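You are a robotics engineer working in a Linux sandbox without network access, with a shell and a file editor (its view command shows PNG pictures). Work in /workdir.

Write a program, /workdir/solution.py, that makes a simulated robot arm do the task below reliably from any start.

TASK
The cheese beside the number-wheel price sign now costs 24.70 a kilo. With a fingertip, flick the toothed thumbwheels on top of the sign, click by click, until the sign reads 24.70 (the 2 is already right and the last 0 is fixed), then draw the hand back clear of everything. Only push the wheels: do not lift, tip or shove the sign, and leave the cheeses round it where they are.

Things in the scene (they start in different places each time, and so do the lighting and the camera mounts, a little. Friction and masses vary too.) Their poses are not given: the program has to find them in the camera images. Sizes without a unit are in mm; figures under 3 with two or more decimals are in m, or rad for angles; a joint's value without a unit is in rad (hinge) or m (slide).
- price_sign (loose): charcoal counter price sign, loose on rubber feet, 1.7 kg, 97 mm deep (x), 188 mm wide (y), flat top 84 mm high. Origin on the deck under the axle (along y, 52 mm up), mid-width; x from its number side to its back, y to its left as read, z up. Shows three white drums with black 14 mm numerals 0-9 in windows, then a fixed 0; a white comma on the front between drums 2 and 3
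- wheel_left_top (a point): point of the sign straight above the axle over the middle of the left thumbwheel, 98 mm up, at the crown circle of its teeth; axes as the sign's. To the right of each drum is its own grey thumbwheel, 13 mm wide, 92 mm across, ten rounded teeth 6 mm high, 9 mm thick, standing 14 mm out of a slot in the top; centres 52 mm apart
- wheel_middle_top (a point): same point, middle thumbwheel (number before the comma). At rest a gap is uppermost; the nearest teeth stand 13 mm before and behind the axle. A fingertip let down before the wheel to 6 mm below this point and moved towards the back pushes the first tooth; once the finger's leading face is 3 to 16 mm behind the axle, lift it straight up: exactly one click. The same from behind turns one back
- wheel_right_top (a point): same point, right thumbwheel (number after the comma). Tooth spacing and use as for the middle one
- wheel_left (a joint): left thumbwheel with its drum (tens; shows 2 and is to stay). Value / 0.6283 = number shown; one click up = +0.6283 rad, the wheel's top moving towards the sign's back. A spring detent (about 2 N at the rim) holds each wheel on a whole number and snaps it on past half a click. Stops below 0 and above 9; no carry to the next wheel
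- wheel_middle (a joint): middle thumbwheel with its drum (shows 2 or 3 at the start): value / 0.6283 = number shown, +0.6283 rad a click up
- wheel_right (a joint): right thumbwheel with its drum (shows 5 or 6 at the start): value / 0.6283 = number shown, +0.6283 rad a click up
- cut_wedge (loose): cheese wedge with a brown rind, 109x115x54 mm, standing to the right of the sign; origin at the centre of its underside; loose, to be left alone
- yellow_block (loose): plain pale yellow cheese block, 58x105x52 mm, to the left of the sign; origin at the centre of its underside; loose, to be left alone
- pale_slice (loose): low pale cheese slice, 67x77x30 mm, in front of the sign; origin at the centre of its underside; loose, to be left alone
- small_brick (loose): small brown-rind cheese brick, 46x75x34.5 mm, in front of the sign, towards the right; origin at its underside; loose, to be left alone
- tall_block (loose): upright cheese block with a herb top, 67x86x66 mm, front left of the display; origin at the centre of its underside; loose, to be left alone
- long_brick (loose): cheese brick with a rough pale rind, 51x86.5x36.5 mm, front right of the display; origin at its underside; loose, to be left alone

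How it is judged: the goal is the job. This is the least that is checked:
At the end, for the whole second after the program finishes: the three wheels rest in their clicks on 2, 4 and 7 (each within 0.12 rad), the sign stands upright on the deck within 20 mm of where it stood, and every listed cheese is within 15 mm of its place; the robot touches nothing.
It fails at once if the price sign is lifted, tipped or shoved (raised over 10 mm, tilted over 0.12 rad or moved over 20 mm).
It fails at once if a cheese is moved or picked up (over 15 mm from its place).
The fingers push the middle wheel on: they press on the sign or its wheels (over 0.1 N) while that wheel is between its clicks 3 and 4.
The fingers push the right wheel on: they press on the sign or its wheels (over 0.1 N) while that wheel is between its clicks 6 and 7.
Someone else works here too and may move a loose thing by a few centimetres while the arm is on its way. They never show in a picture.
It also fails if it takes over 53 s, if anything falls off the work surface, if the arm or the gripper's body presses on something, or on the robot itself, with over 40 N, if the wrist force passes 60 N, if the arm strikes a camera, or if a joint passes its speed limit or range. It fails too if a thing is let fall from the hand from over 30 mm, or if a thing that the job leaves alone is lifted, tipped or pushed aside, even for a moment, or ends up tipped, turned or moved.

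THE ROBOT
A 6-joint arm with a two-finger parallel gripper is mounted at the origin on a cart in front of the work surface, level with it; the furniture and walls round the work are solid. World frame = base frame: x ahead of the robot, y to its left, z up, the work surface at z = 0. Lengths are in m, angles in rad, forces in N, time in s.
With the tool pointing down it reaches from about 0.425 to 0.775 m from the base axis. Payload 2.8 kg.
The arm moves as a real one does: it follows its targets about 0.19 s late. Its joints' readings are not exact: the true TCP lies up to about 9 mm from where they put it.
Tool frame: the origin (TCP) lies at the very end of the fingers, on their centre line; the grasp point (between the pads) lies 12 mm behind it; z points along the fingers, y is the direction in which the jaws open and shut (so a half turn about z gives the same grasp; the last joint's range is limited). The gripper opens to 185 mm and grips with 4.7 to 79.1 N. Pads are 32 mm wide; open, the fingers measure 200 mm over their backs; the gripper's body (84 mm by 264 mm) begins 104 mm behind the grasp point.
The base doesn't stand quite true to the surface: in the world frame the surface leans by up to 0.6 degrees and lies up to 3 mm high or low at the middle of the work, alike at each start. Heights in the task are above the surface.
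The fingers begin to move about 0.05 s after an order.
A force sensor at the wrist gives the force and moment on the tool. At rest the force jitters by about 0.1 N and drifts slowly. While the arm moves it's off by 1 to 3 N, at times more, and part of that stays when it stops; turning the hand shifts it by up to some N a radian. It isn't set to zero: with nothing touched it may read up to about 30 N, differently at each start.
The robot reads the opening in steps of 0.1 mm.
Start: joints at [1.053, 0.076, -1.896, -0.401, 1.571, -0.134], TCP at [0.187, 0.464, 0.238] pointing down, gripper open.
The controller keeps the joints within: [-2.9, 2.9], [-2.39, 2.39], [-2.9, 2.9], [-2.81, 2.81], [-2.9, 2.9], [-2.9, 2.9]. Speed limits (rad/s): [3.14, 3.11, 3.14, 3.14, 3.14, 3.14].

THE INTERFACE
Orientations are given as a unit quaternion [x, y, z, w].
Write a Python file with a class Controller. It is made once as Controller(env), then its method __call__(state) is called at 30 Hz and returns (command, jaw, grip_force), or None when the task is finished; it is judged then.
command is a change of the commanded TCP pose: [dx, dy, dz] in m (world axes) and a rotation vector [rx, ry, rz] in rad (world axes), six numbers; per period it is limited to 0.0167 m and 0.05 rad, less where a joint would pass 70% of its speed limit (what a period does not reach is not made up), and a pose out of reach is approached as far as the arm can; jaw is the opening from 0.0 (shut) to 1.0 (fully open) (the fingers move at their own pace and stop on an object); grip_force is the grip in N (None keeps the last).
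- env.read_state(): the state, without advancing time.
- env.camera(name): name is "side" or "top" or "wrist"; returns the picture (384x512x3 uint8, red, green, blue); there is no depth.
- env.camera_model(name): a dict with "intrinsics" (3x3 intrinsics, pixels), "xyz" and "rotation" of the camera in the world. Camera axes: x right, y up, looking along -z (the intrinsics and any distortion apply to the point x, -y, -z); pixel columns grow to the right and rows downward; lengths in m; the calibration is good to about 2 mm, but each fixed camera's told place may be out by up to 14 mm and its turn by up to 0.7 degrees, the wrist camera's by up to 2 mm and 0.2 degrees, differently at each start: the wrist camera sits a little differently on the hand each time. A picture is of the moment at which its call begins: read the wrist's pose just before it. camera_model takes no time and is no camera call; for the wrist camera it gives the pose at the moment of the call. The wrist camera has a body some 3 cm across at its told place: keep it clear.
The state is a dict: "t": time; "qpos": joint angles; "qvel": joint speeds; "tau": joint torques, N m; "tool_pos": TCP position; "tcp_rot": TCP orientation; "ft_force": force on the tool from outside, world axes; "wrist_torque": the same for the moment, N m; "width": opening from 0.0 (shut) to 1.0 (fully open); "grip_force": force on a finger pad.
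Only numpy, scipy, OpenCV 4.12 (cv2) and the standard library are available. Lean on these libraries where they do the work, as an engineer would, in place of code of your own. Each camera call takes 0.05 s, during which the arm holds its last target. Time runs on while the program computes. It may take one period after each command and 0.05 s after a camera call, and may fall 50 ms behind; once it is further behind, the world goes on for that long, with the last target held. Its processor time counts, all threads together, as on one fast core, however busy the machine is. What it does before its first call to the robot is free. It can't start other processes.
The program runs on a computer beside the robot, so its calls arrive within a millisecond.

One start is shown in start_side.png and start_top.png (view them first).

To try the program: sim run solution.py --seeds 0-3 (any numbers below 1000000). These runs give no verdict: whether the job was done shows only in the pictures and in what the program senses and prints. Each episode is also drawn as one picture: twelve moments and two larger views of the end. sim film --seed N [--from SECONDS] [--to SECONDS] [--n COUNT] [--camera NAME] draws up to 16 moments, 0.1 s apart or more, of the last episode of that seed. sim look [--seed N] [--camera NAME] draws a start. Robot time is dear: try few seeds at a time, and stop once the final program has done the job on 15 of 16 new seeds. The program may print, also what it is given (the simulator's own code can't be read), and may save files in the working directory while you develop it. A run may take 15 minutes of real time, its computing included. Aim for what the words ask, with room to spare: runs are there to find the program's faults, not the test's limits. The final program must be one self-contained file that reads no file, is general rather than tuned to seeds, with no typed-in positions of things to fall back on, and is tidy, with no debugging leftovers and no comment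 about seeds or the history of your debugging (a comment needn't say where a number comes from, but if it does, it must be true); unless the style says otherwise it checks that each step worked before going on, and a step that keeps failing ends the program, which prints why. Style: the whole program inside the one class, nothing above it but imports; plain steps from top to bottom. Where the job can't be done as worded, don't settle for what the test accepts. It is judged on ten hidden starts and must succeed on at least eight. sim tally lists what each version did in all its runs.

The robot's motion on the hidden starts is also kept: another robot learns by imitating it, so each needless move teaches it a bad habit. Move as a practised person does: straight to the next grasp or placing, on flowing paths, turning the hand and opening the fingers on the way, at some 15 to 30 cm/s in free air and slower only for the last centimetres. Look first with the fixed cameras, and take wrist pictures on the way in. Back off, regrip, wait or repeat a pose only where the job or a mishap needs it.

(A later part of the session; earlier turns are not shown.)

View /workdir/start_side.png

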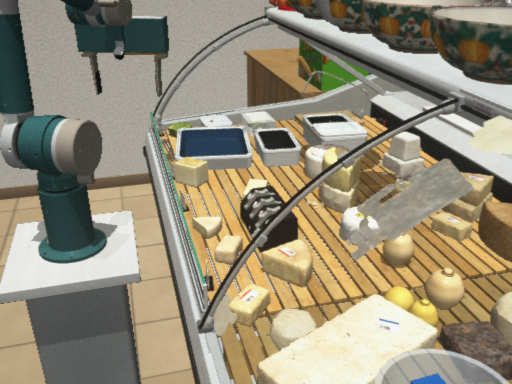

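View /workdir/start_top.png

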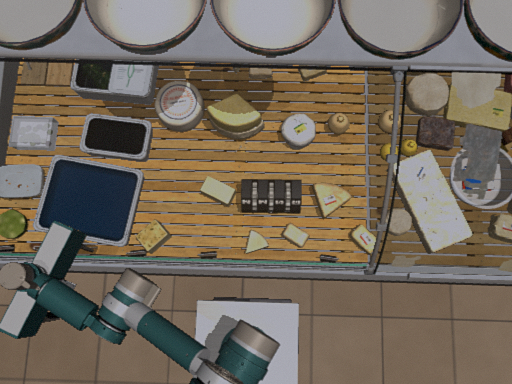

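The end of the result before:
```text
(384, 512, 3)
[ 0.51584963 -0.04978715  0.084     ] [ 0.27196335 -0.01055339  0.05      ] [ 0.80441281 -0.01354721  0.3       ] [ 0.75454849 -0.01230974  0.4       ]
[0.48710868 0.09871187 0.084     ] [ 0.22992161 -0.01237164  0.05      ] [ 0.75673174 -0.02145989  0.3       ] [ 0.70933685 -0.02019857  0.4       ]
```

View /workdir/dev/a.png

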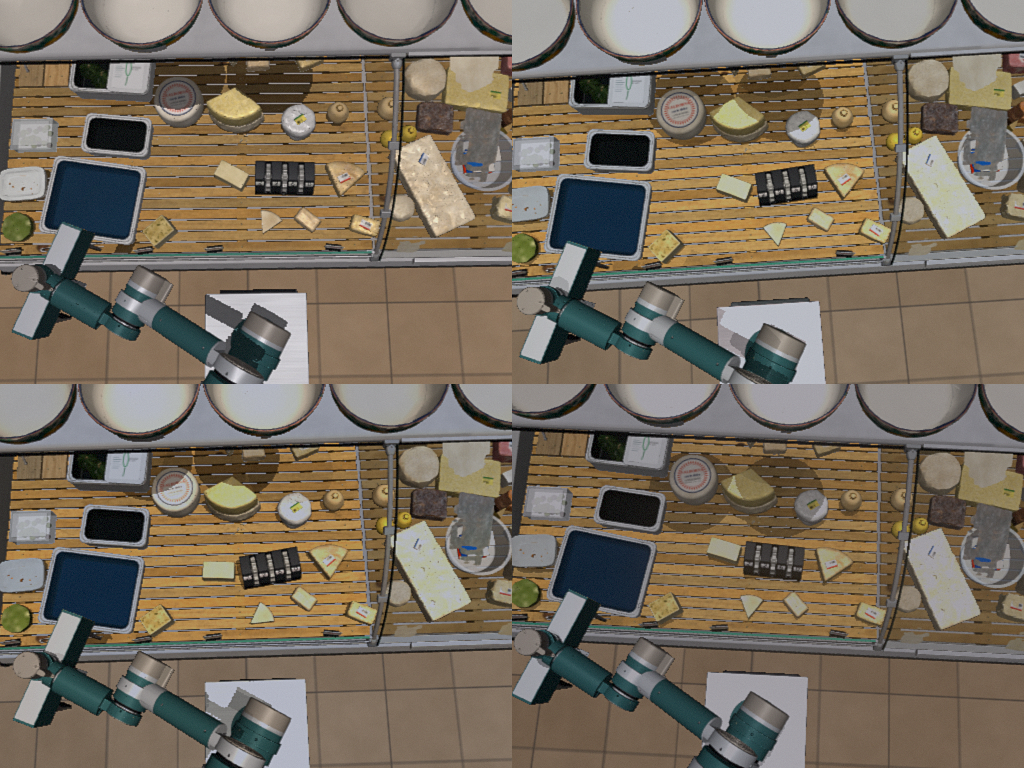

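```bash
cd /workdir; cat > dev/p1.py <<'E'
import numpy as np, cv2, pickle, os, time
from scipy.spatial.transform import Rotation as R
class Controller:
    def __init__(s, env):
        s.env=env; s.st=env.read_state(); s.p=s.st['tool_pos'].copy(); s.r=R.from_quat(s.st['tcp_rot']); s.jaw=0.
        s.log=[]; s.gen=s.run()
    def __call__(s,st):
        s.st=st
        return next(s.gen,None)
    def project(s,m,P):
        c=R.from_quat(m['rotation']).inv().apply(P-m['xyz'])*[1,-1,-1]
        q=c@m['intrinsics'].T
        return q[:,:2]/q[:,2:]
    def coarse(s,m,img):
        res=.003
        xs=np.arange(.30,.80,res); ys=np.arange(-.4,.4,res)
        X,Y=np.meshgrid(xs,ys,indexing='ij')
        uv=s.project(m,np.c_[X.ravel(),Y.ravel(),np.full(X.size,.084)]).astype(np.float32).reshape(*X.shape,2)
        g=cv2.remap(img.max(2),uv,None,cv2.INTER_LINEAR).astype(np.float32)
        a,b=np.meshgrid(np.arange(-25,26)*res,np.arange(-38,39)*res,indexing='ij')
        best=(-1,)
        for yaw in np.radians(np.arange(-45,46,3)):
            x=a*np.cos(yaw)+b*np.sin(yaw); y=-a*np.sin(yaw)+b*np.cos(yaw)
            t=np.where((abs(x)<.0485)&(abs(y)<.094),0,1.)
            t[(abs(x)<.04)&(abs(y)<.06)&(abs((y+.026)%.052-.026)<.0065)]=.8
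            sc=cv2.matchTemplate(g,t.astype(np.float32),cv2.TM_CCOEFF_NORMED)
            _,v,_,(j,i)=cv2.minMaxLoc(sc)
            if v>best[0]: best=(v,xs[i+25],ys[j+38],yaw)
        return best
    def go(s,p,r,T):
        p0,r0=s.p.copy(),s.r; rv=(r*r0.inv()).as_rotvec(); n=int(T*30)
        for i in range(1,n+1):
            u=i/n; u=u*u*(3-2*u)
            pn=p0+(p-p0)*u; rn=R.from_rotvec(rv*u)*r0
            c=np.r_[pn-s.p,(rn*s.r.inv()).as_rotvec()]; s.p,s.r=pn,rn
            yield c,s.jaw,20
        for i in range(15): yield np.zeros(6),s.jaw,20
    def snap(s,tag):
        st=s.env.read_state(); m=s.env.camera_model('wrist'); im=s.env.camera('wrist')
        s.log.append((tag,st,m,im)); print(tag,st['t'],st['tool_pos'],s.p,st['qpos'].round(2),st['width'])
    def run(s):
        m=s.env.camera_model('top'); im=s.env.camera('top'); s.log.append(('top',s.st,m,im))
        v,x,y,yaw=s.coarse(m,im); print(v,x,y,yaw)
        S=R.from_euler('z',yaw); o=np.array([x,y,0])
        r=R.from_euler('z',yaw+np.pi/2)*R.from_euler('x',np.pi)
        yield from s.go(o+S.apply([-.09,.08,.2]),r,2.2); s.snap('a')
        for k,q in enumerate([[-.09,0,.17],[-.06,0,.14],[-.03,0,.125],[0.01,0,.125],[-.03,-.052,.125],[.01,-.052,.125],[-.09,-.052,.125]]):
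            yield from s.go(o+S.apply(q),r,.6); s.snap(str(k))
        pickle.dump(s.log,open('/workdir/dev/ex_%d.pkl'%(time.time()*1000),'wb'))
E
python3 - <<'E'
import sys,pickle,glob,time; sys.path.insert(0,'dev')
from p1 import *
c=Controller.__new__(Controller)
for f in sorted(glob.glob('dev/start_*.pkl')):
    d=pickle.load(open(f,'rb'));t=time.time();print(c.coarse(*d['top']),time.time()-t)
for i in (2,3,4,5): print(c.coarse(d['top'][0],cv2.imread('pics/look_%d.png'%i)))
E
```

```text
(0.7429368495941162, np.float64(0.5100000000000002), np.float64(-0.04599999999999971), np.float64(-0.2617993877991494)) 0.09382247924804688
(0.760909378528595, np.float64(0.48300000000000015), np.float64(0.09800000000000042), np.float64(0.20943951023931956)) 0.08070850372314453
(0.7742077708244324, np.float64(0.47700000000000015), np.float64(-0.09099999999999975), np.float64(0.0))
(0.7600337266921997, np.float64(0.4530000000000001), np.float64(-0.06099999999999972), np.float64(0.15707963267948966))
(0.7747215628623962, np.float64(0.45900000000000013), np.float64(-0.04899999999999971), np.float64(0.15707963267948966))
(0.7329381704330444, np.float64(0.48000000000000015), np.float64(-0.018999999999999684), np.float64(-0.15707963267948966))
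```

```bash
cd /workdir; sim run dev/p1.py --seeds 0; python3 - <<'E'
import pickle,glob,cv2,numpy as np
L=pickle.load(open(sorted(glob.glob('dev/ex_*'))[-1],'rb'))
a=[l[3] for l in L]
cv2.imwrite('dev/a.png',np.vstack([np.hstack(a[i:i+3]) for i in (0,3,6)])[...,::-1])
E
```

View /workdir/dev/a.png

```text
seed 0: ran (12.15 s)
  peaks (forces smoothed over 0.04 s; joint_speed as a share of its limit): {'wrist_N': 1.82, 'joint_speed': 0.28}
  printed:
    0.7429368495941162 0.5100000000000002 -0.04599999999999971 -0.2617993877991494
    a 2.75 [0.44371614 0.05529839 0.20083102] [0.4437722  0.05456778 0.2       ] [-0.03 -0.02 -2.15 -0.56  1.57 -1.34] 0.002708852530068263
    0 3.9 [ 0.42357951 -0.02191835  0.17068586] [ 0.42306668 -0.02270629  0.17      ] [-0.21 -0.02 -2.28 -0.69  1.57 -1.52] 0.002708852530068263
    1 5.05 [ 0.45213049 -0.02998939  0.1410234 ] [ 0.45204445 -0.03047086  0.14      ] [-0.22  0.13 -2.27 -0.83  1.57 -1.52] 0.002708852530068263
    2 6.2 [ 0.48129777 -0.03780622  0.12612204] [ 0.48102223 -0.03823543  0.125     ] [-0.22  0.24 -2.2  -0.87  1.57 -1.53] 0.002708852530068263
    3 7.35 [ 0.51985501 -0.04813672  0.12600419] [ 0.51965926 -0.04858819  0.125     ] [-0.22  0.32 -2.07 -0.82  1.57 -1.53] 0.002708852530068263
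    4 8.5 [ 0.46797938 -0.08778814  0.1255934 ] [ 0.46756363 -0.08846357  0.125     ] [-0.33  0.23 -2.22 -0.87  1.57 -1.64] 0.002708852530068263
    5 9.65 [ 0.50632949 -0.09841575  0.12590812] [ 0.50620067 -0.09881633  0.125     ] [-0.32  0.31 -2.09 -0.83  1.57 -1.63] 0.002708852530068263
    6 10.8 [ 0.41028655 -0.07225712  0.12541032] [ 0.40960809 -0.07293443  0.125     ] [-0.34  0.09 -2.41 -0.92  1.57 -1.65] 0.002708852530068263
seed 0 drawn, picture: /workdir/pics/film_3_0.png
1 run
```

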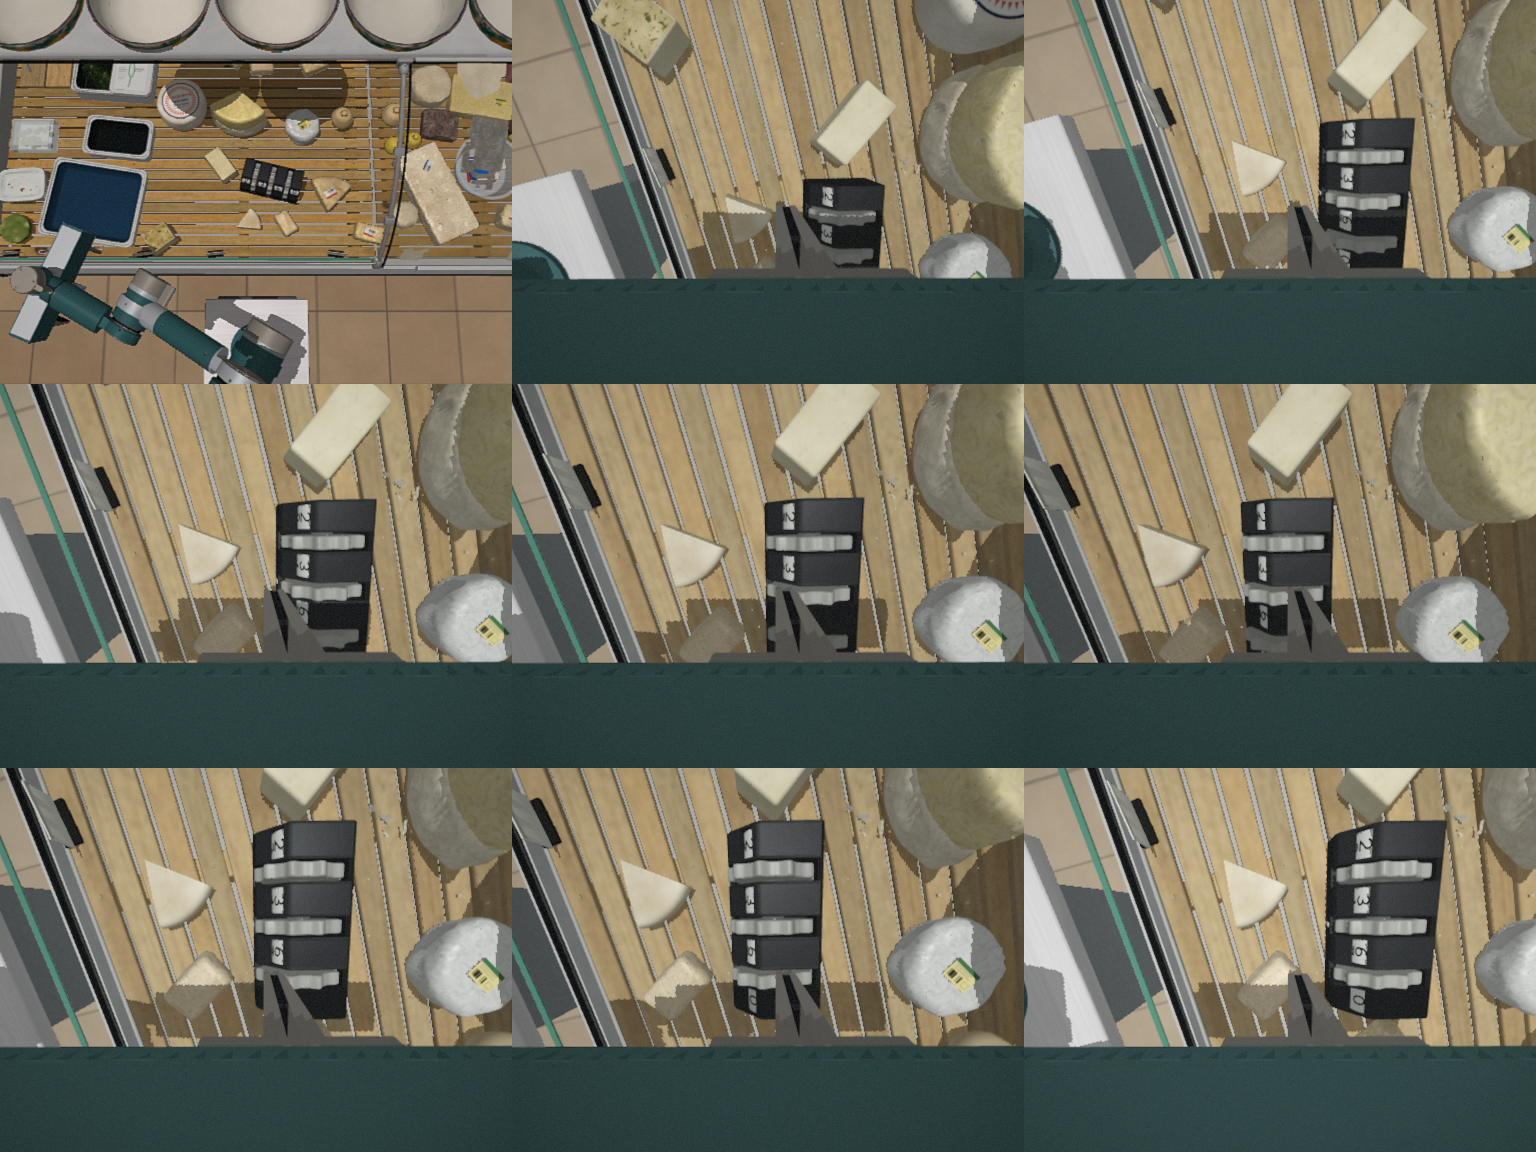

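```bash
cd /workdir; python3 - <<'E'
import pickle,glob,cv2,numpy as np
L=pickle.load(open(sorted(glob.glob('dev/ex_*'))[-1],'rb'))
def c(i,x,y): return cv2.resize(L[i][3][y:y+240,x:x+160],None,fx=4,fy=4,interpolation=cv2.INTER_CUBIC)
cv2.imwrite('dev/a.png',np.hstack([c(8,270,40),c(6,220,40),c(4,220,40)])[...,::-1])
E
```

View /workdir/dev/a.png

View /workdir/pics/film_3_0.png

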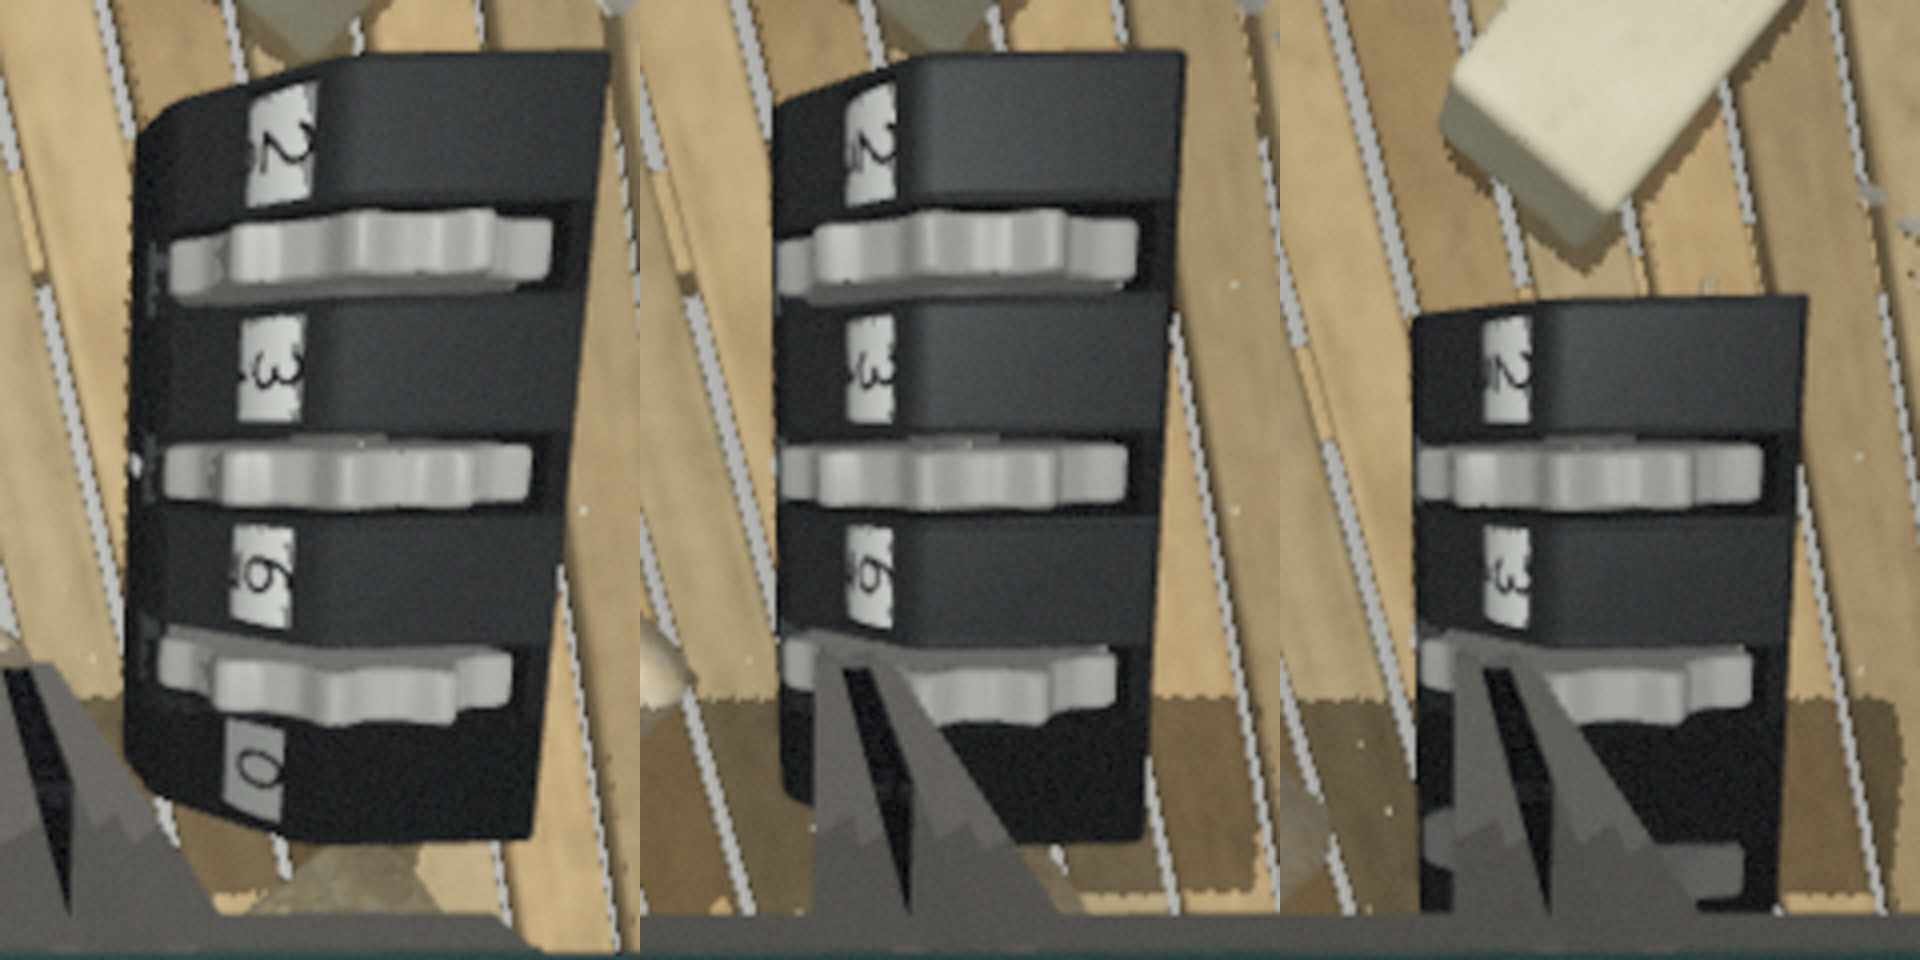

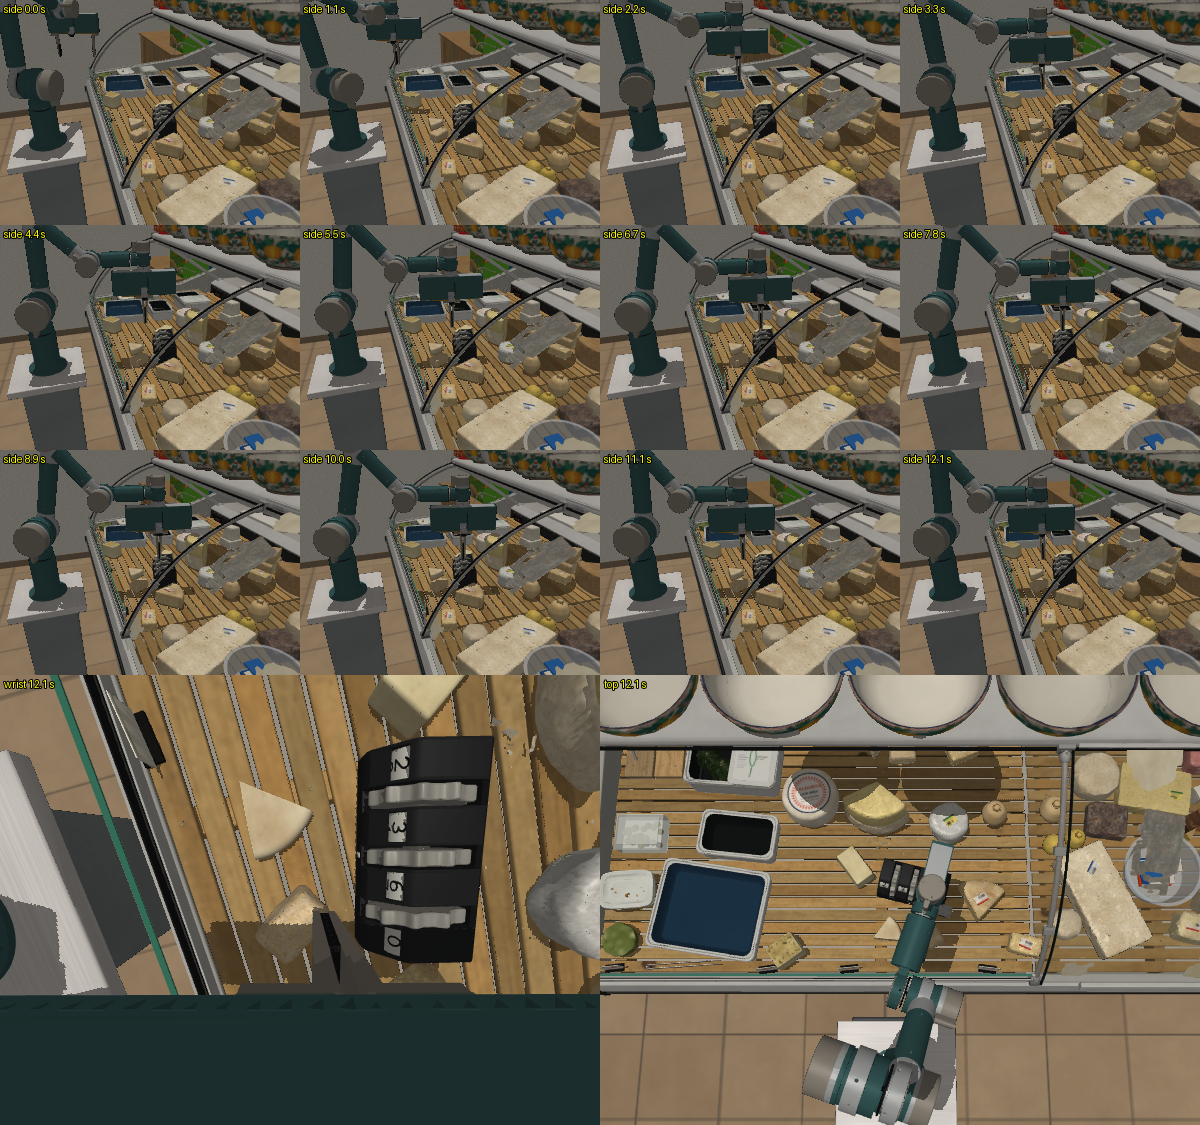

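```bash
cd /workdir; cat > dev/tri.py <<'E'
import pickle,glob,cv2,numpy as np
from scipy.spatial.transform import Rotation as R
L=pickle.load(open(sorted(glob.glob('dev/ex_*'))[0],'rb'))
def ray(i,u,v):
    m=L[i][2]; d=np.linalg.solve(m['intrinsics'],[u,v,1])*[1,-1,-1]; d=R.from_quat(m['rotation']).apply(d); return m['xyz'],d/np.linalg.norm(d)
def px(k,U,V):
    i,x,y=[(8,270,40),(6,220,40),(4,220,40)][k]
    return ray(i,x+(U-640*k+.5)/4-.5,y+(V+.5)/4-.5)
def tri(*a):
    A=np.zeros((3,3));b=np.zeros(3)
    for U,V in a:
        o,d=px(int(U//640),U,V);P=np.eye(3)-np.outer(d,d);A+=P;b+=P@o
    return np.linalg.solve(A,b)
S=R.from_euler('z',-.2618);o=np.array([.51,-.046,0])
for n,a in dict(backleft=[(610,51),(1185,51),(1807,295)],backright=[(531,838),(1143,840)],frontleft=[(355,56),(920,56),(1560,299)],
  w1tl=[(318,81),(896,85),(1531,316)],w1tr=[(311,196),(896,199),(1530,422)],w1br=[(247,207),(846,207),(1485,423)],
  w2tl=[(304,314),(893,315),(1528,527)],w2tr=[(301,422),(893,422),(1528,627)],w2bl=[(242,321),(848,320),(1485,528)],w2br=[(238,422),(847,422),(1486,622)],
  w3tl=[(294,527),(892,527)],w3tr=[(291,629),(892,629)],w4tl=[(285,728),(285,728)],
  wh2back=[(531,447),(1126,447),(1751,653)],wh2backr=[(528,499),(1126,499),(1751,704)],wh1back=[(552,218),(1137,218),(1762,447)],wh1backr=[(550,275),(1137,275),(1762,499)],
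  t1=[(495,210),(1063,210)],t2=[(232,228),(814,228)]).items():
    try: print(n,(S.inv().apply(tri(*a)-o)*1000).round(1))
    except Exception as e: print(n,e)
E
python3 dev/tri.py; python3 - <<'E'
import pickle,glob,cv2,numpy as np
ims=[]
for f in sorted(glob.glob('dev/start_*.pkl')):
    im=pickle.load(open(f,'rb'))['wrist'][1]
    ims.append(np.hstack([cv2.resize(im[190:290,x:x+100],None,fx=7,fy=7,interpolation=cv2.INTER_NEAREST) for x in (90,360)]))
cv2.imwrite('dev/a.png',np.vstack(ims)[...,::-1])
E
```

View /workdir/dev/a.png

```text
backleft [45.8 91.4 76.2]
backright [ 51.2 -97.6  72.8]
frontleft [-12.9  89.6  79.8]
w1tl [-17.8  86.5  70.9]
w1tr [-17.4  61.6  70.7]
w1br [-28.   61.5  57.2]
w2tl [-17.1  35.4  69.8]
w2tr [-16.7  10.1  71.6]
w2bl [-27.4  34.5  56.6]
w2br [-27.    9.4  56.9]
w3tl [-16.6 -15.5  72.6]
w3tr [-16.2 -40.9  74.4]
w4tl [  9.6 -90.    0. ]
wh2back [39.9  4.  72.3]
wh2backr [40.1 -8.7 73.9]
wh1back [38.1 56.3 74.5]
wh1backr [39.  43.7 74.6]
t1 [17.6 56.2 87.5]
t2 [-36.6  54.2  75. ]
```

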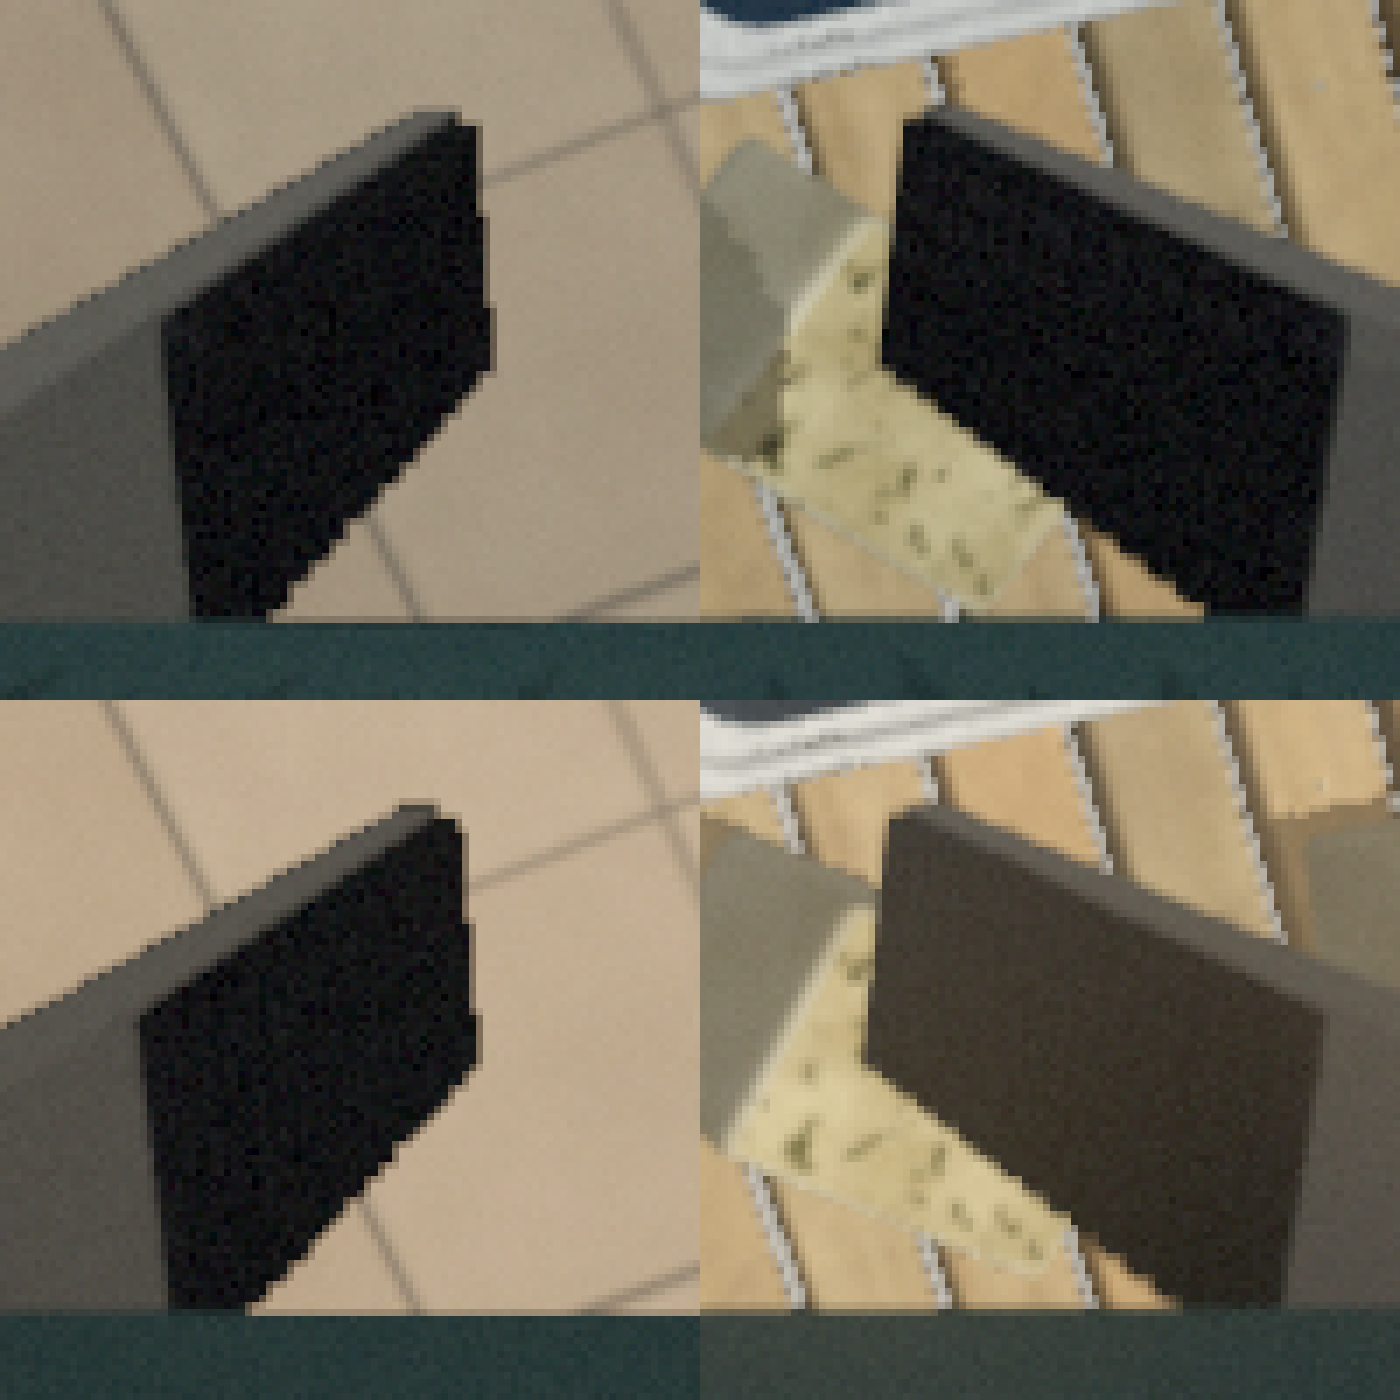

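```bash
cd /workdir; cat > dev/bund.py <<'E'
import pickle,glob,cv2,numpy as np,sys
from scipy.spatial.transform import Rotation as R
from scipy.optimize import least_squares
from scipy.ndimage import map_coordinates
L=pickle.load(open(sorted(glob.glob('dev/ex_*'))[0],'rb'))[2:]
P0=dict(xb=47,xf=-14,sl=1.3,y0=0,wx=-17.5,wz=77,wx2=-28,wz2=63,wy=25,ww=12.5,hw=6.5,rc=41.5,rt=4.5,root=40,fb=1.)
def model(p,c):
    E=[] # point, outward dir (dark->bright), group
    def add(P,n,g):
        for q in P: E.append((*q,*n,g))
    for s in(1,-1):
        add([(x,s*94,84) for x in np.linspace(-10,42,12)],(0,s,0),0 if s>0 else 1)
        add([(x,s*94,84+(x-p['xf'])*p['sl']) for x in np.linspace(-33,-18,5)],(0,s,0),2 if s>0 else 3)
    add([(p['xb'],y,84) for y in np.linspace(-88,88,36)],(1,0,0),4)
    for k,yc in enumerate((52,0,-52)):
        yy=yc+p['y0']
        for s in (1,-1):
            if s*(c[1]-yc)<6:
                for a in (-54,-18,18,54):
                    for d in (-2,0,2):
                        A=np.radians(a);x=p['rc']*np.sin(A)+d;z=52+p['rc']*np.cos(A)+np.sqrt(p['rt']**2-d*d)
                        add([(x,yy+s*p['hw'],z)],(0,-s,0),5+k)
                for a in (-36,-3,3,36):
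                    A=np.radians(a);add([(p['root']*np.sin(A),yy+s*p['hw'],52+p['root']*np.cos(A))],(0,-s,0),8+k)
        for a,sg in ((54,1),(-90,-1)):
            A=np.radians(a);q=np.array([p['rc']*np.sin(A),52+p['rc']*np.cos(A)])
            v=c[[0,2]]-q;v/=np.linalg.norm(v);n=np.array([v[1],-v[0]])*sg;q=q+n*p['rt']
            add([(q[0],yy+d,q[1]) for d in np.linspace(-4,4,5)],(-sg,0,0),11+k if sg>0 else 14)
        yw=yc+p['wy']
        add([(p['wx'],yw+d,p['wz']) for d in (-10,-8,8,10)],(-1,0,0),15)
        add([(p['wx2'],yw+d,p['wz2']) for d in (-10,-8,8,10)],(1,0,0),16)
    return np.array(E)
def cam(l):
    m=l[2];return m['intrinsics'],R.from_quat(m['rotation']),m['xyz']*1000
def proj(l,x,P):
    K,r,t=cam(l);c=r.inv().apply(R.from_rotvec(x[3:]).apply(P)+x[:3]-t)*[1,-1,-1];q=c@K.T;return q[:,:2]/q[:,2:]
def cpos(l,x): return R.from_rotvec(x[3:]).inv().apply(cam(l)[2]-x[:3])
def measure(l,x,E,w):
    g=cv2.GaussianBlur(l[3].astype(np.float32).mean(2),(0,0),.6)
    uv=proj(l,x,E[:,:3]);n=proj(l,x,E[:,:3]+E[:,3:6])-uv;n/=np.linalg.norm(n,axis=1)[:,None]
    s=np.arange(-w-1,w+1.01,.25);Q=uv[:,None]+s[None,:,None]*n[:,None]
    I=map_coordinates(g,[Q[...,1],Q[...,0]],order=3);G=I[:,4:]-I[:,:-4];s=s[2:-2]
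    j=G[:,1:-1].argmax(1)+1;i=np.arange(len(j));a,b,c=G[i,j-1],G[i,j],G[i,j+1]
    off=s[j]+.25*np.clip(.5*(a-c)/np.minimum(a-2*b+c,-1e-6),-1,1)
    ok=(b>8)&(uv[:,1]<262)&~((uv[:,1]>203)&(uv[:,0]>258)&(uv[:,0]<287+(uv[:,1]-203)*.7))
    return uv+off[:,None]*n,n,ok
free=sys.argv[1].split(',')
p=dict(P0);X=np.tile([511,-48,-5,0,0,-.2618],(len(L),1))
for w in (5,4,3,2,2,2):
    C=[cpos(l,x) for l,x in zip(L,X)]
    M=[measure(l,x,model(p,c),w) for l,x,c in zip(L,X,C)]
    def res(v,split=False):
        q=dict(p);q.update(zip(free,v));XX=v[len(free):].reshape(-1,6);r=[]
        for l,x,c,(u,n,ok) in zip(L,XX,C,M):
            r.append(((proj(l,x,model(q,c)[:,:3])-u)*n).sum(1)*ok)
        if split: return r
        return np.r_[np.concatenate(r),((XX[:,3:]-XX[:,3:].mean(0))*300).ravel(),(v[:len(free)]-[P0[k] for k in free])*.1]
    v=least_squares(res,np.r_[[p[k] for k in free],X.ravel()],loss='soft_l1',f_scale=.3,x_scale='jac',max_nfev=12).x
    p.update(zip(free,v));X=v[len(free):].reshape(-1,6)
np.set_printoptions(suppress=True,precision=2,linewidth=170)
print({k:round(float(v),2) for k,v in p.items()});print(np.c_[X[:,:3],np.degrees(X[:,3:])])
ims=[]
for l,x,c,m,r in zip(L,X,C,M,res(v,True)):
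    E=model(p,c);print(np.array([np.median(r[(E[:,6]==g)&m[2]]) if ((E[:,6]==g)&m[2]).any() else np.nan for g in range(17)]),np.median(abs(r[m[2]])).round(2))
    uv=proj(l,x,E[:,:3]);x0=int(uv[:,0].min()-15);im=cv2.resize(l[3][40:280,x0:x0+150],None,fx=4,fy=4,interpolation=cv2.INTER_CUBIC)
    for q,ok in zip(uv,m[2]): cv2.circle(im,tuple(((q-[x0,40]+.5)*4).astype(int).tolist()),2,(255,0,0) if ok else (0,0,255),-1)
    ims.append(im)
cv2.imwrite('dev/a.png',np.hstack([ims[6],ims[4],ims[1]])[...,::-1])
E
time python3 dev/bund.py xb,xf,sl,y0,wx,wz,wx2,wz2,hw
```

View /workdir/dev/a.png

```text
{'xb': 44.64, 'xf': -14.09, 'sl': 1.21, 'y0': 0.12, 'wx': -20.05, 'wz': 78.67, 'wx2': -28.6, 'wz2': 57.87, 'wy': 25.0, 'ww': 12.5, 'hw': 6.52, 'rc': 41.5, 'rt': 4.5, 'root': 40.0, 'fb': 1.0}
[[509.63 -50.08  -6.58  -0.16   1.59 -14.  ]
 [509.94 -50.14  -6.05  -0.18   1.58 -13.94]
 [509.96 -50.11  -5.4   -0.15   1.6  -13.95]
 [510.26 -50.3   -5.26  -0.15   1.59 -14.  ]
 [509.84 -49.57  -5.16  -0.14   1.59 -13.97]
 [510.16 -49.73  -4.69  -0.13   1.6  -14.  ]
 [509.92 -49.3   -6.27  -0.12   1.61 -14.03]]
[-0.06   nan  0.     nan  0.13  0.01 -0.02  0.22 -0.01 -0.15 -0.03  0.27  0.14  0.22 -0.01 -0.04 -0.04] 0.14
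[ 0.04   nan  0.03   nan  0.08 -0.   -0.06  0.36  0.06 -0.19 -0.31  0.15  0.19  0.13 -0.12 -0.01  0.2 ] 0.16
[ 0.02   nan  0.08   nan -0.12  0.07 -0.14   nan -0.05 -0.29   nan -0.01 -0.24 -0.07 -0.01 -0.07  0.17] 0.13
[-0.03   nan -0.01   nan -0.17  0.12 -0.1    nan  0.17 -0.06   nan -0.59 -0.68   nan  1.08 -0.02 -0.08] 0.13
[-0.03 -0.13  0.12   nan -0.07 -0.03  0.13 -0.22  0.02 -0.   -0.2  -0.27  0.02 -0.26 -0.09  0.08  0.22] 0.15
[-0.17  0.2   0.03 -0.15 -0.1  -0.01  0.06 -0.06 -0.2   0.05 -0.06 -0.59 -0.55 -0.62  2.13  0.1  -0.17] 0.17
[-0.09 -0.09 -0.   -0.    0.3   0.04  0.18  0.05  0.04  0.08 -0.05  0.37  0.4   0.55 -0.13  0.07 -0.17] 0.19

real	0m20.638s
user	0m31.313s
sys	0m0.280s
```

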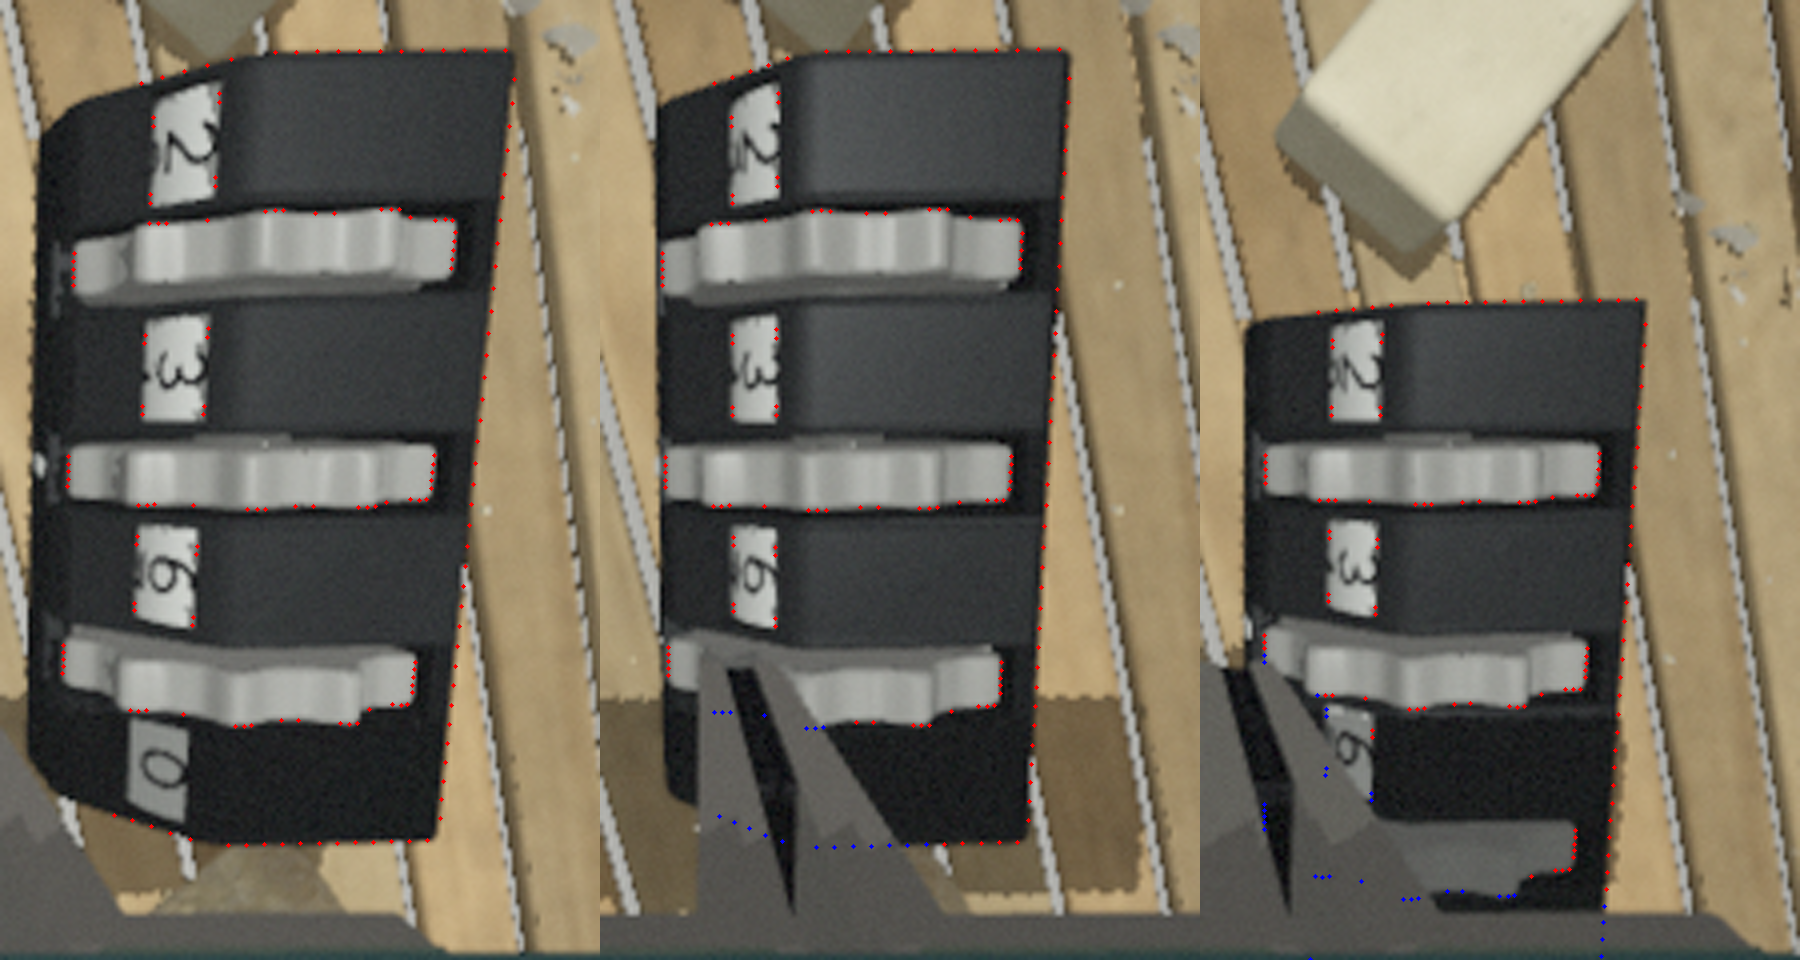

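```bash
cd /workdir; cat >> dev/bund.py <<'E'
pickle.dump(X,open('dev/X.pkl','wb'))
E
python3 dev/bund.py xb,xf,sl,wx,wz,wx2,wz2,rc,rt,root
cat > dev/unw.py <<'E'
exec(open('dev/bund.py').read().split('free=')[0])
X=pickle.load(open('dev/X.pkl','rb'))
rows=[]
for r in (26,28,30):
  for yc in (77,25):
    row=[]
    for l,x in zip(L,X):
        a,y=np.meshgrid(np.radians(np.linspace(20,90,140)),np.linspace(16,-16,128),indexing='ij')
        P=np.c_[-r*np.sin(a.ravel()),yc+y.ravel(),52+r*np.cos(a.ravel())]
        uv=proj(l,x,P).reshape(140,128,2).astype(np.float32)
        im=cv2.remap(l[3],uv,None,cv2.INTER_CUBIC); im[::20,:6]=(255,0,0); im[:6,::16]=(255,0,0)
        row.append(im)
    rows.append(np.hstack(row))
cv2.imwrite('dev/a.png',cv2.resize(np.vstack(rows),None,fx=1.5,fy=1.5)[...,::-1])
E
python3 dev/unw.py
```

View /workdir/dev/a.png

```text
{'xb': 44.54, 'xf': -13.76, 'sl': 1.22, 'y0': 0.0, 'wx': -20.18, 'wz': 78.26, 'wx2': -28.52, 'wz2': 57.4, 'wy': 25.0, 'ww': 12.5, 'hw': 6.5, 'rc': 43.09, 'rt': 2.82, 'root': 39.38, 'fb': 1.0}
[[508.92 -50.05  -6.18  -0.23   2.16 -14.04]
 [509.26 -50.13  -5.64  -0.25   2.16 -13.97]
 [509.33 -50.12  -5.13  -0.22   2.17 -13.97]
 [509.61 -50.29  -5.05  -0.22   2.17 -14.02]
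 [509.21 -49.53  -4.88  -0.21   2.17 -14.  ]
 [509.48 -49.65  -4.39  -0.21   2.18 -14.03]
 [509.23 -49.22  -5.92  -0.18   2.18 -14.08]]
[-0.05   nan  0.03   nan  0.14 -0.01 -0.06  0.29  0.02 -0.11  0.02  0.33  0.15  0.26  0.06 -0.03 -0.04] 0.13
[ 0.09   nan  0.05   nan  0.06 -0.02 -0.12  0.32  0.06 -0.13 -0.22  0.2   0.19  0.13 -0.08 -0.02  0.21] 0.17
[ 0.08   nan  0.04   nan -0.12  0.02 -0.15   nan -0.08 -0.21   nan  0.07 -0.18 -0.03 -0.02 -0.1   0.2 ] 0.11
[ 0.01   nan -0.02   nan -0.15 -0.04 -0.11   nan  0.22 -0.     nan -0.44 -0.54   nan  1.05 -0.02 -0.06] 0.12
[ 0.06 -0.12  0.07   nan -0.04  0.04  0.07 -0.23  0.18  0.02 -0.08 -0.19  0.09 -0.21 -0.13  0.05  0.24] 0.16
[-0.07  0.31 -0.   -0.16 -0.09  0.06  0.05 -0.06 -0.09  0.12  0.04 -0.42 -0.39 -0.47  1.97  0.13 -0.2 ] 0.18
[-0.01 -0.01  0.02 -0.01  0.26  0.08  0.16  0.07  0.2   0.13  0.02  0.46  0.46  0.59 -0.    0.08 -0.18] 0.19
```

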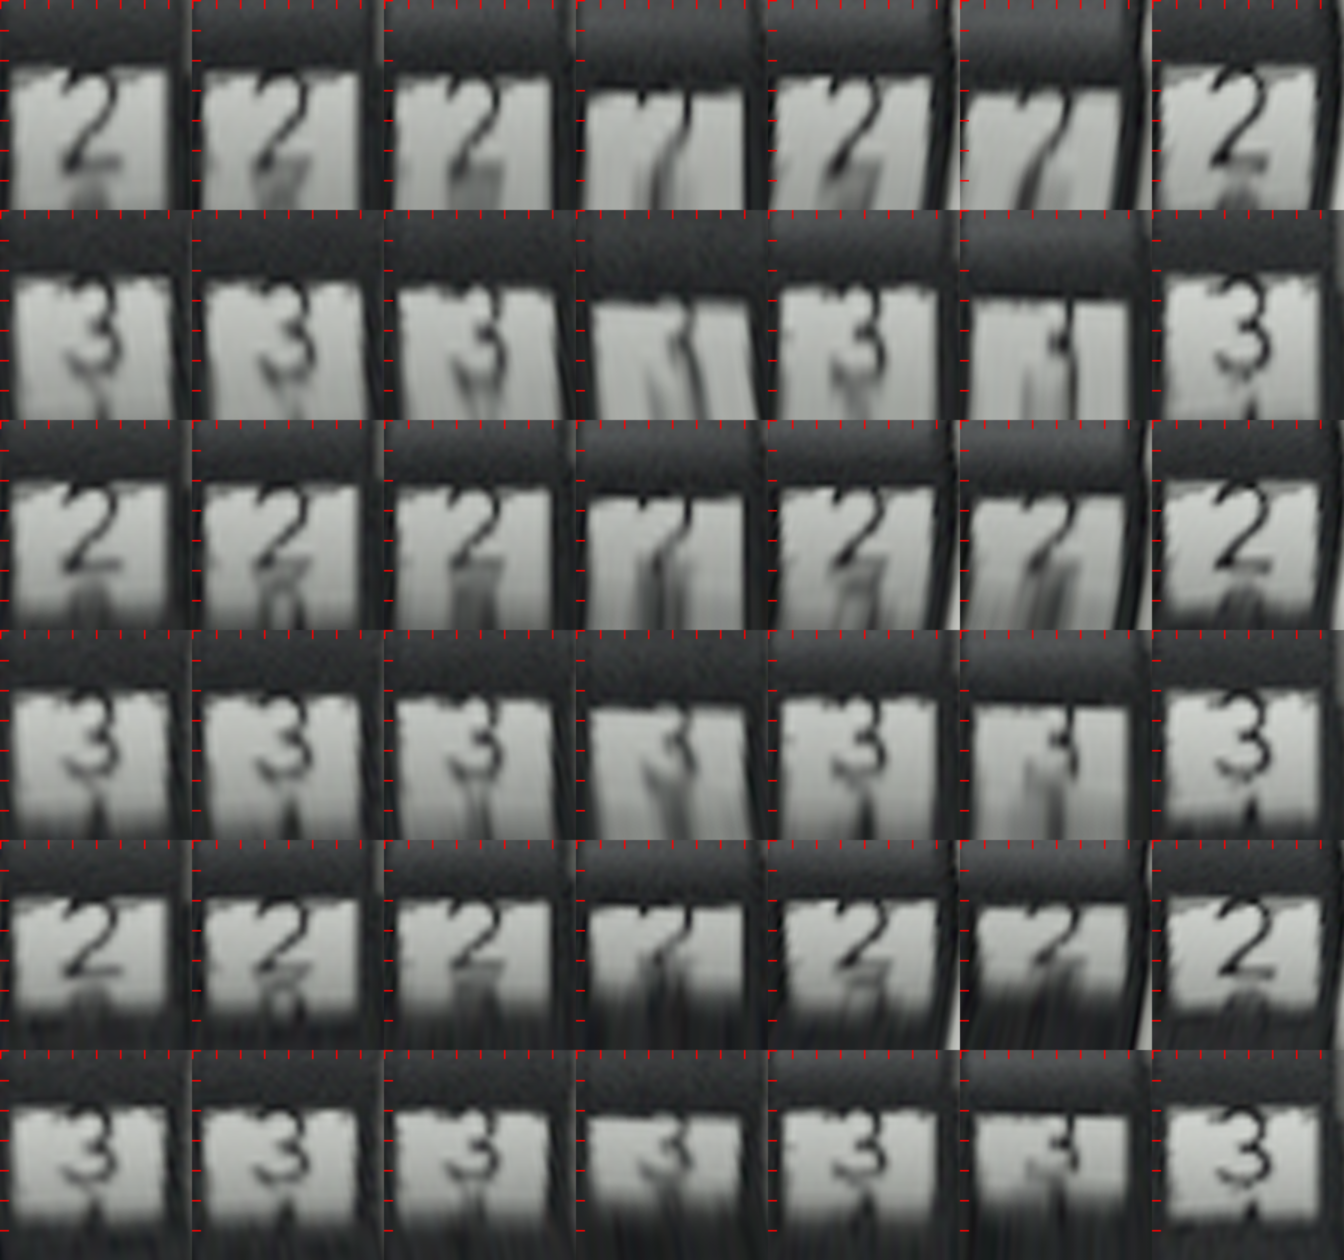

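```bash
cd /workdir; sed -i "s/fb=1.)/zb=84,tx=0,tz=0,fx=0,zl=84,yl=94)/; s/add(\[(p\['xb'\],y,84)/add([(p['xb'],y,p['zb'])/; s/q=q+n\*p\['rt'\]/q=q+n*p['rt']+([p['tx'],p['tz']] if sg>0 else [p['fx'],0])\n            if sg<0 and c[0]>-35: continue/; s/(x,s\*94,84) for/(x,s*p['yl'],p['zl']) for/; s/xb=47/xb=44.6/; s/wx=-17.5/wx=-20/; s/wz2=63/wz2=58/" dev/bund.py
python3 dev/bund.py xb,xf,sl,wx,wz,wx2,wz2,zb,tz,tx,fx &  python3 dev/bund.py xb,xf,sl,wx,wz,wx2,wz2,zb,zl,yl >dev/o2 ; wait; cat dev/o2
```

```text
{'xb': 36.68, 'xf': -17.7, 'sl': 1.13, 'y0': 0.0, 'wx': -28.2, 'wz': 78.44, 'wx2': -36.02, 'wz2': 57.42, 'wy': 25.0, 'ww': 12.5, 'hw': 6.5, 'rc': 41.5, 'rt': 4.5, 'root': 40.0, 'zb': 84.81, 'tx': -9.43, 'tz': 4.27, 'fx': -7.25, 'zl': 84.0, 'yl': 94.0}
[[514.86 -51.41  -7.12   0.06   3.52 -13.96]
 [515.28 -51.46  -6.75   0.04   3.52 -13.87]
 [515.24 -51.49  -5.84   0.05   3.54 -13.92]
 [515.6  -51.62  -5.86   0.05   3.52 -13.97]
 [515.06 -50.91  -5.37   0.05   3.52 -13.98]
 [515.53 -50.89  -5.05   0.08   3.51 -13.99]
 [514.93 -50.75  -6.45   0.05   3.53 -14.07]]
[-0.05   nan  0.26   nan -0.01 -0.07 -0.63 -0.61  0.29  0.38  0.8   0.13 -0.06  0.03  0.14 -0.06 -0.01] 0.16
[ 0.07   nan  0.17   nan -0.07 -0.04 -1.   -0.04  0.39  0.54 -0.19  0.13  0.06 -0.03 -0.01 -0.06  0.22] 0.17
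[ 0.08   nan  0.05   nan -0.08  0.07 -2.25   nan  0.23  0.05   nan  0.16 -0.06  0.04  0.02 -0.07  0.2 ] 0.1
[-0.01   nan -0.03   nan -0.02 -0.02 -0.08   nan  0.51  2.38   nan  0.05 -0.07   nan   nan -0.05 -0.08] 0.08
[-0.   -0.52  0.03   nan -0.01 -0.57 -0.2  -2.22  0.33  0.18 -0.21 -0.14  0.17 -0.1  -0.11  0.09  0.22] 0.18
[-0.21   nan -0.02 -0.32  0.1  -1.03 -0.04 -0.06  0.29  0.55  2.36  0.04  0.02 -0.07   nan  0.09 -0.19] 0.17
[-0.28 -0.38  0.16 -0.02  0.06 -0.51 -0.39 -0.48  0.38  0.29  0.51 -0.14 -0.05  0.01 -0.    0.12 -0.21] 0.2
{'xb': 46.24, 'xf': -13.81, 'sl': 1.19, 'y0': 0.0, 'wx': -19.53, 'wz': 76.96, 'wx2': -28.33, 'wz2': 56.18, 'wy': 25.0, 'ww': 12.5, 'hw': 6.5, 'rc': 41.5, 'rt': 4.5, 'root': 40.0, 'zb': 80.34, 'tx': 0.0, 'tz': 0.0, 'fx': 0.0, 'zl': 84.32, 'yl': 93.89}
[[510.31 -50.21  -6.5   -0.27   1.08 -14.  ]
 [510.56 -50.28  -5.96  -0.3    1.07 -13.92]
 [510.43 -50.25  -5.45  -0.28   1.08 -13.93]
 [510.37 -50.39  -5.56  -0.27   1.07 -13.99]
 [510.31 -49.67  -5.26  -0.26   1.08 -13.98]
 [510.31 -49.78  -4.92  -0.27   1.06 -13.98]
 [510.67 -49.49  -6.1   -0.25   1.12 -14.04]]
[-0.03   nan  0.09   nan  0.03  0.   -0.06  0.1  -0.03 -0.17 -0.04  0.11 -0.05  0.07  0.13 -0.01 -0.06] 0.11
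[ 0.07   nan  0.08   nan -0.06 -0.   -0.08  0.17  0.05 -0.22 -0.47  0.07  0.07 -0.01 -0.04 -0.02  0.21] 0.15
[-0.01   nan  0.08   nan -0.08  0.05 -0.16   nan -0.08 -0.33   nan  0.15 -0.11  0.01 -0.03 -0.09  0.24] 0.11
[-0.1    nan  0.03   nan -0.01  0.08 -0.03   nan  0.1  -0.06   nan  0.01 -0.12   nan   nan  0.   -0.1 ] 0.09
[ 0.04 -0.09  0.18   nan -0.05  0.08  0.2  -0.22  0.09  0.01 -0.19 -0.1   0.18 -0.11 -0.11  0.04  0.24] 0.15
[-0.11  0.12  0.11 -0.16  0.1   0.17  0.12  0.04 -0.08  0.08 -0.14  0.01 -0.01 -0.12   nan  0.05 -0.17] 0.13
[ 0.08  0.02 -0.01 -0.19  0.06  0.04  0.12  0.01  0.06  0.05 -0.12 -0.    0.02  0.18  0.11  0.09 -0.18] 0.14
```

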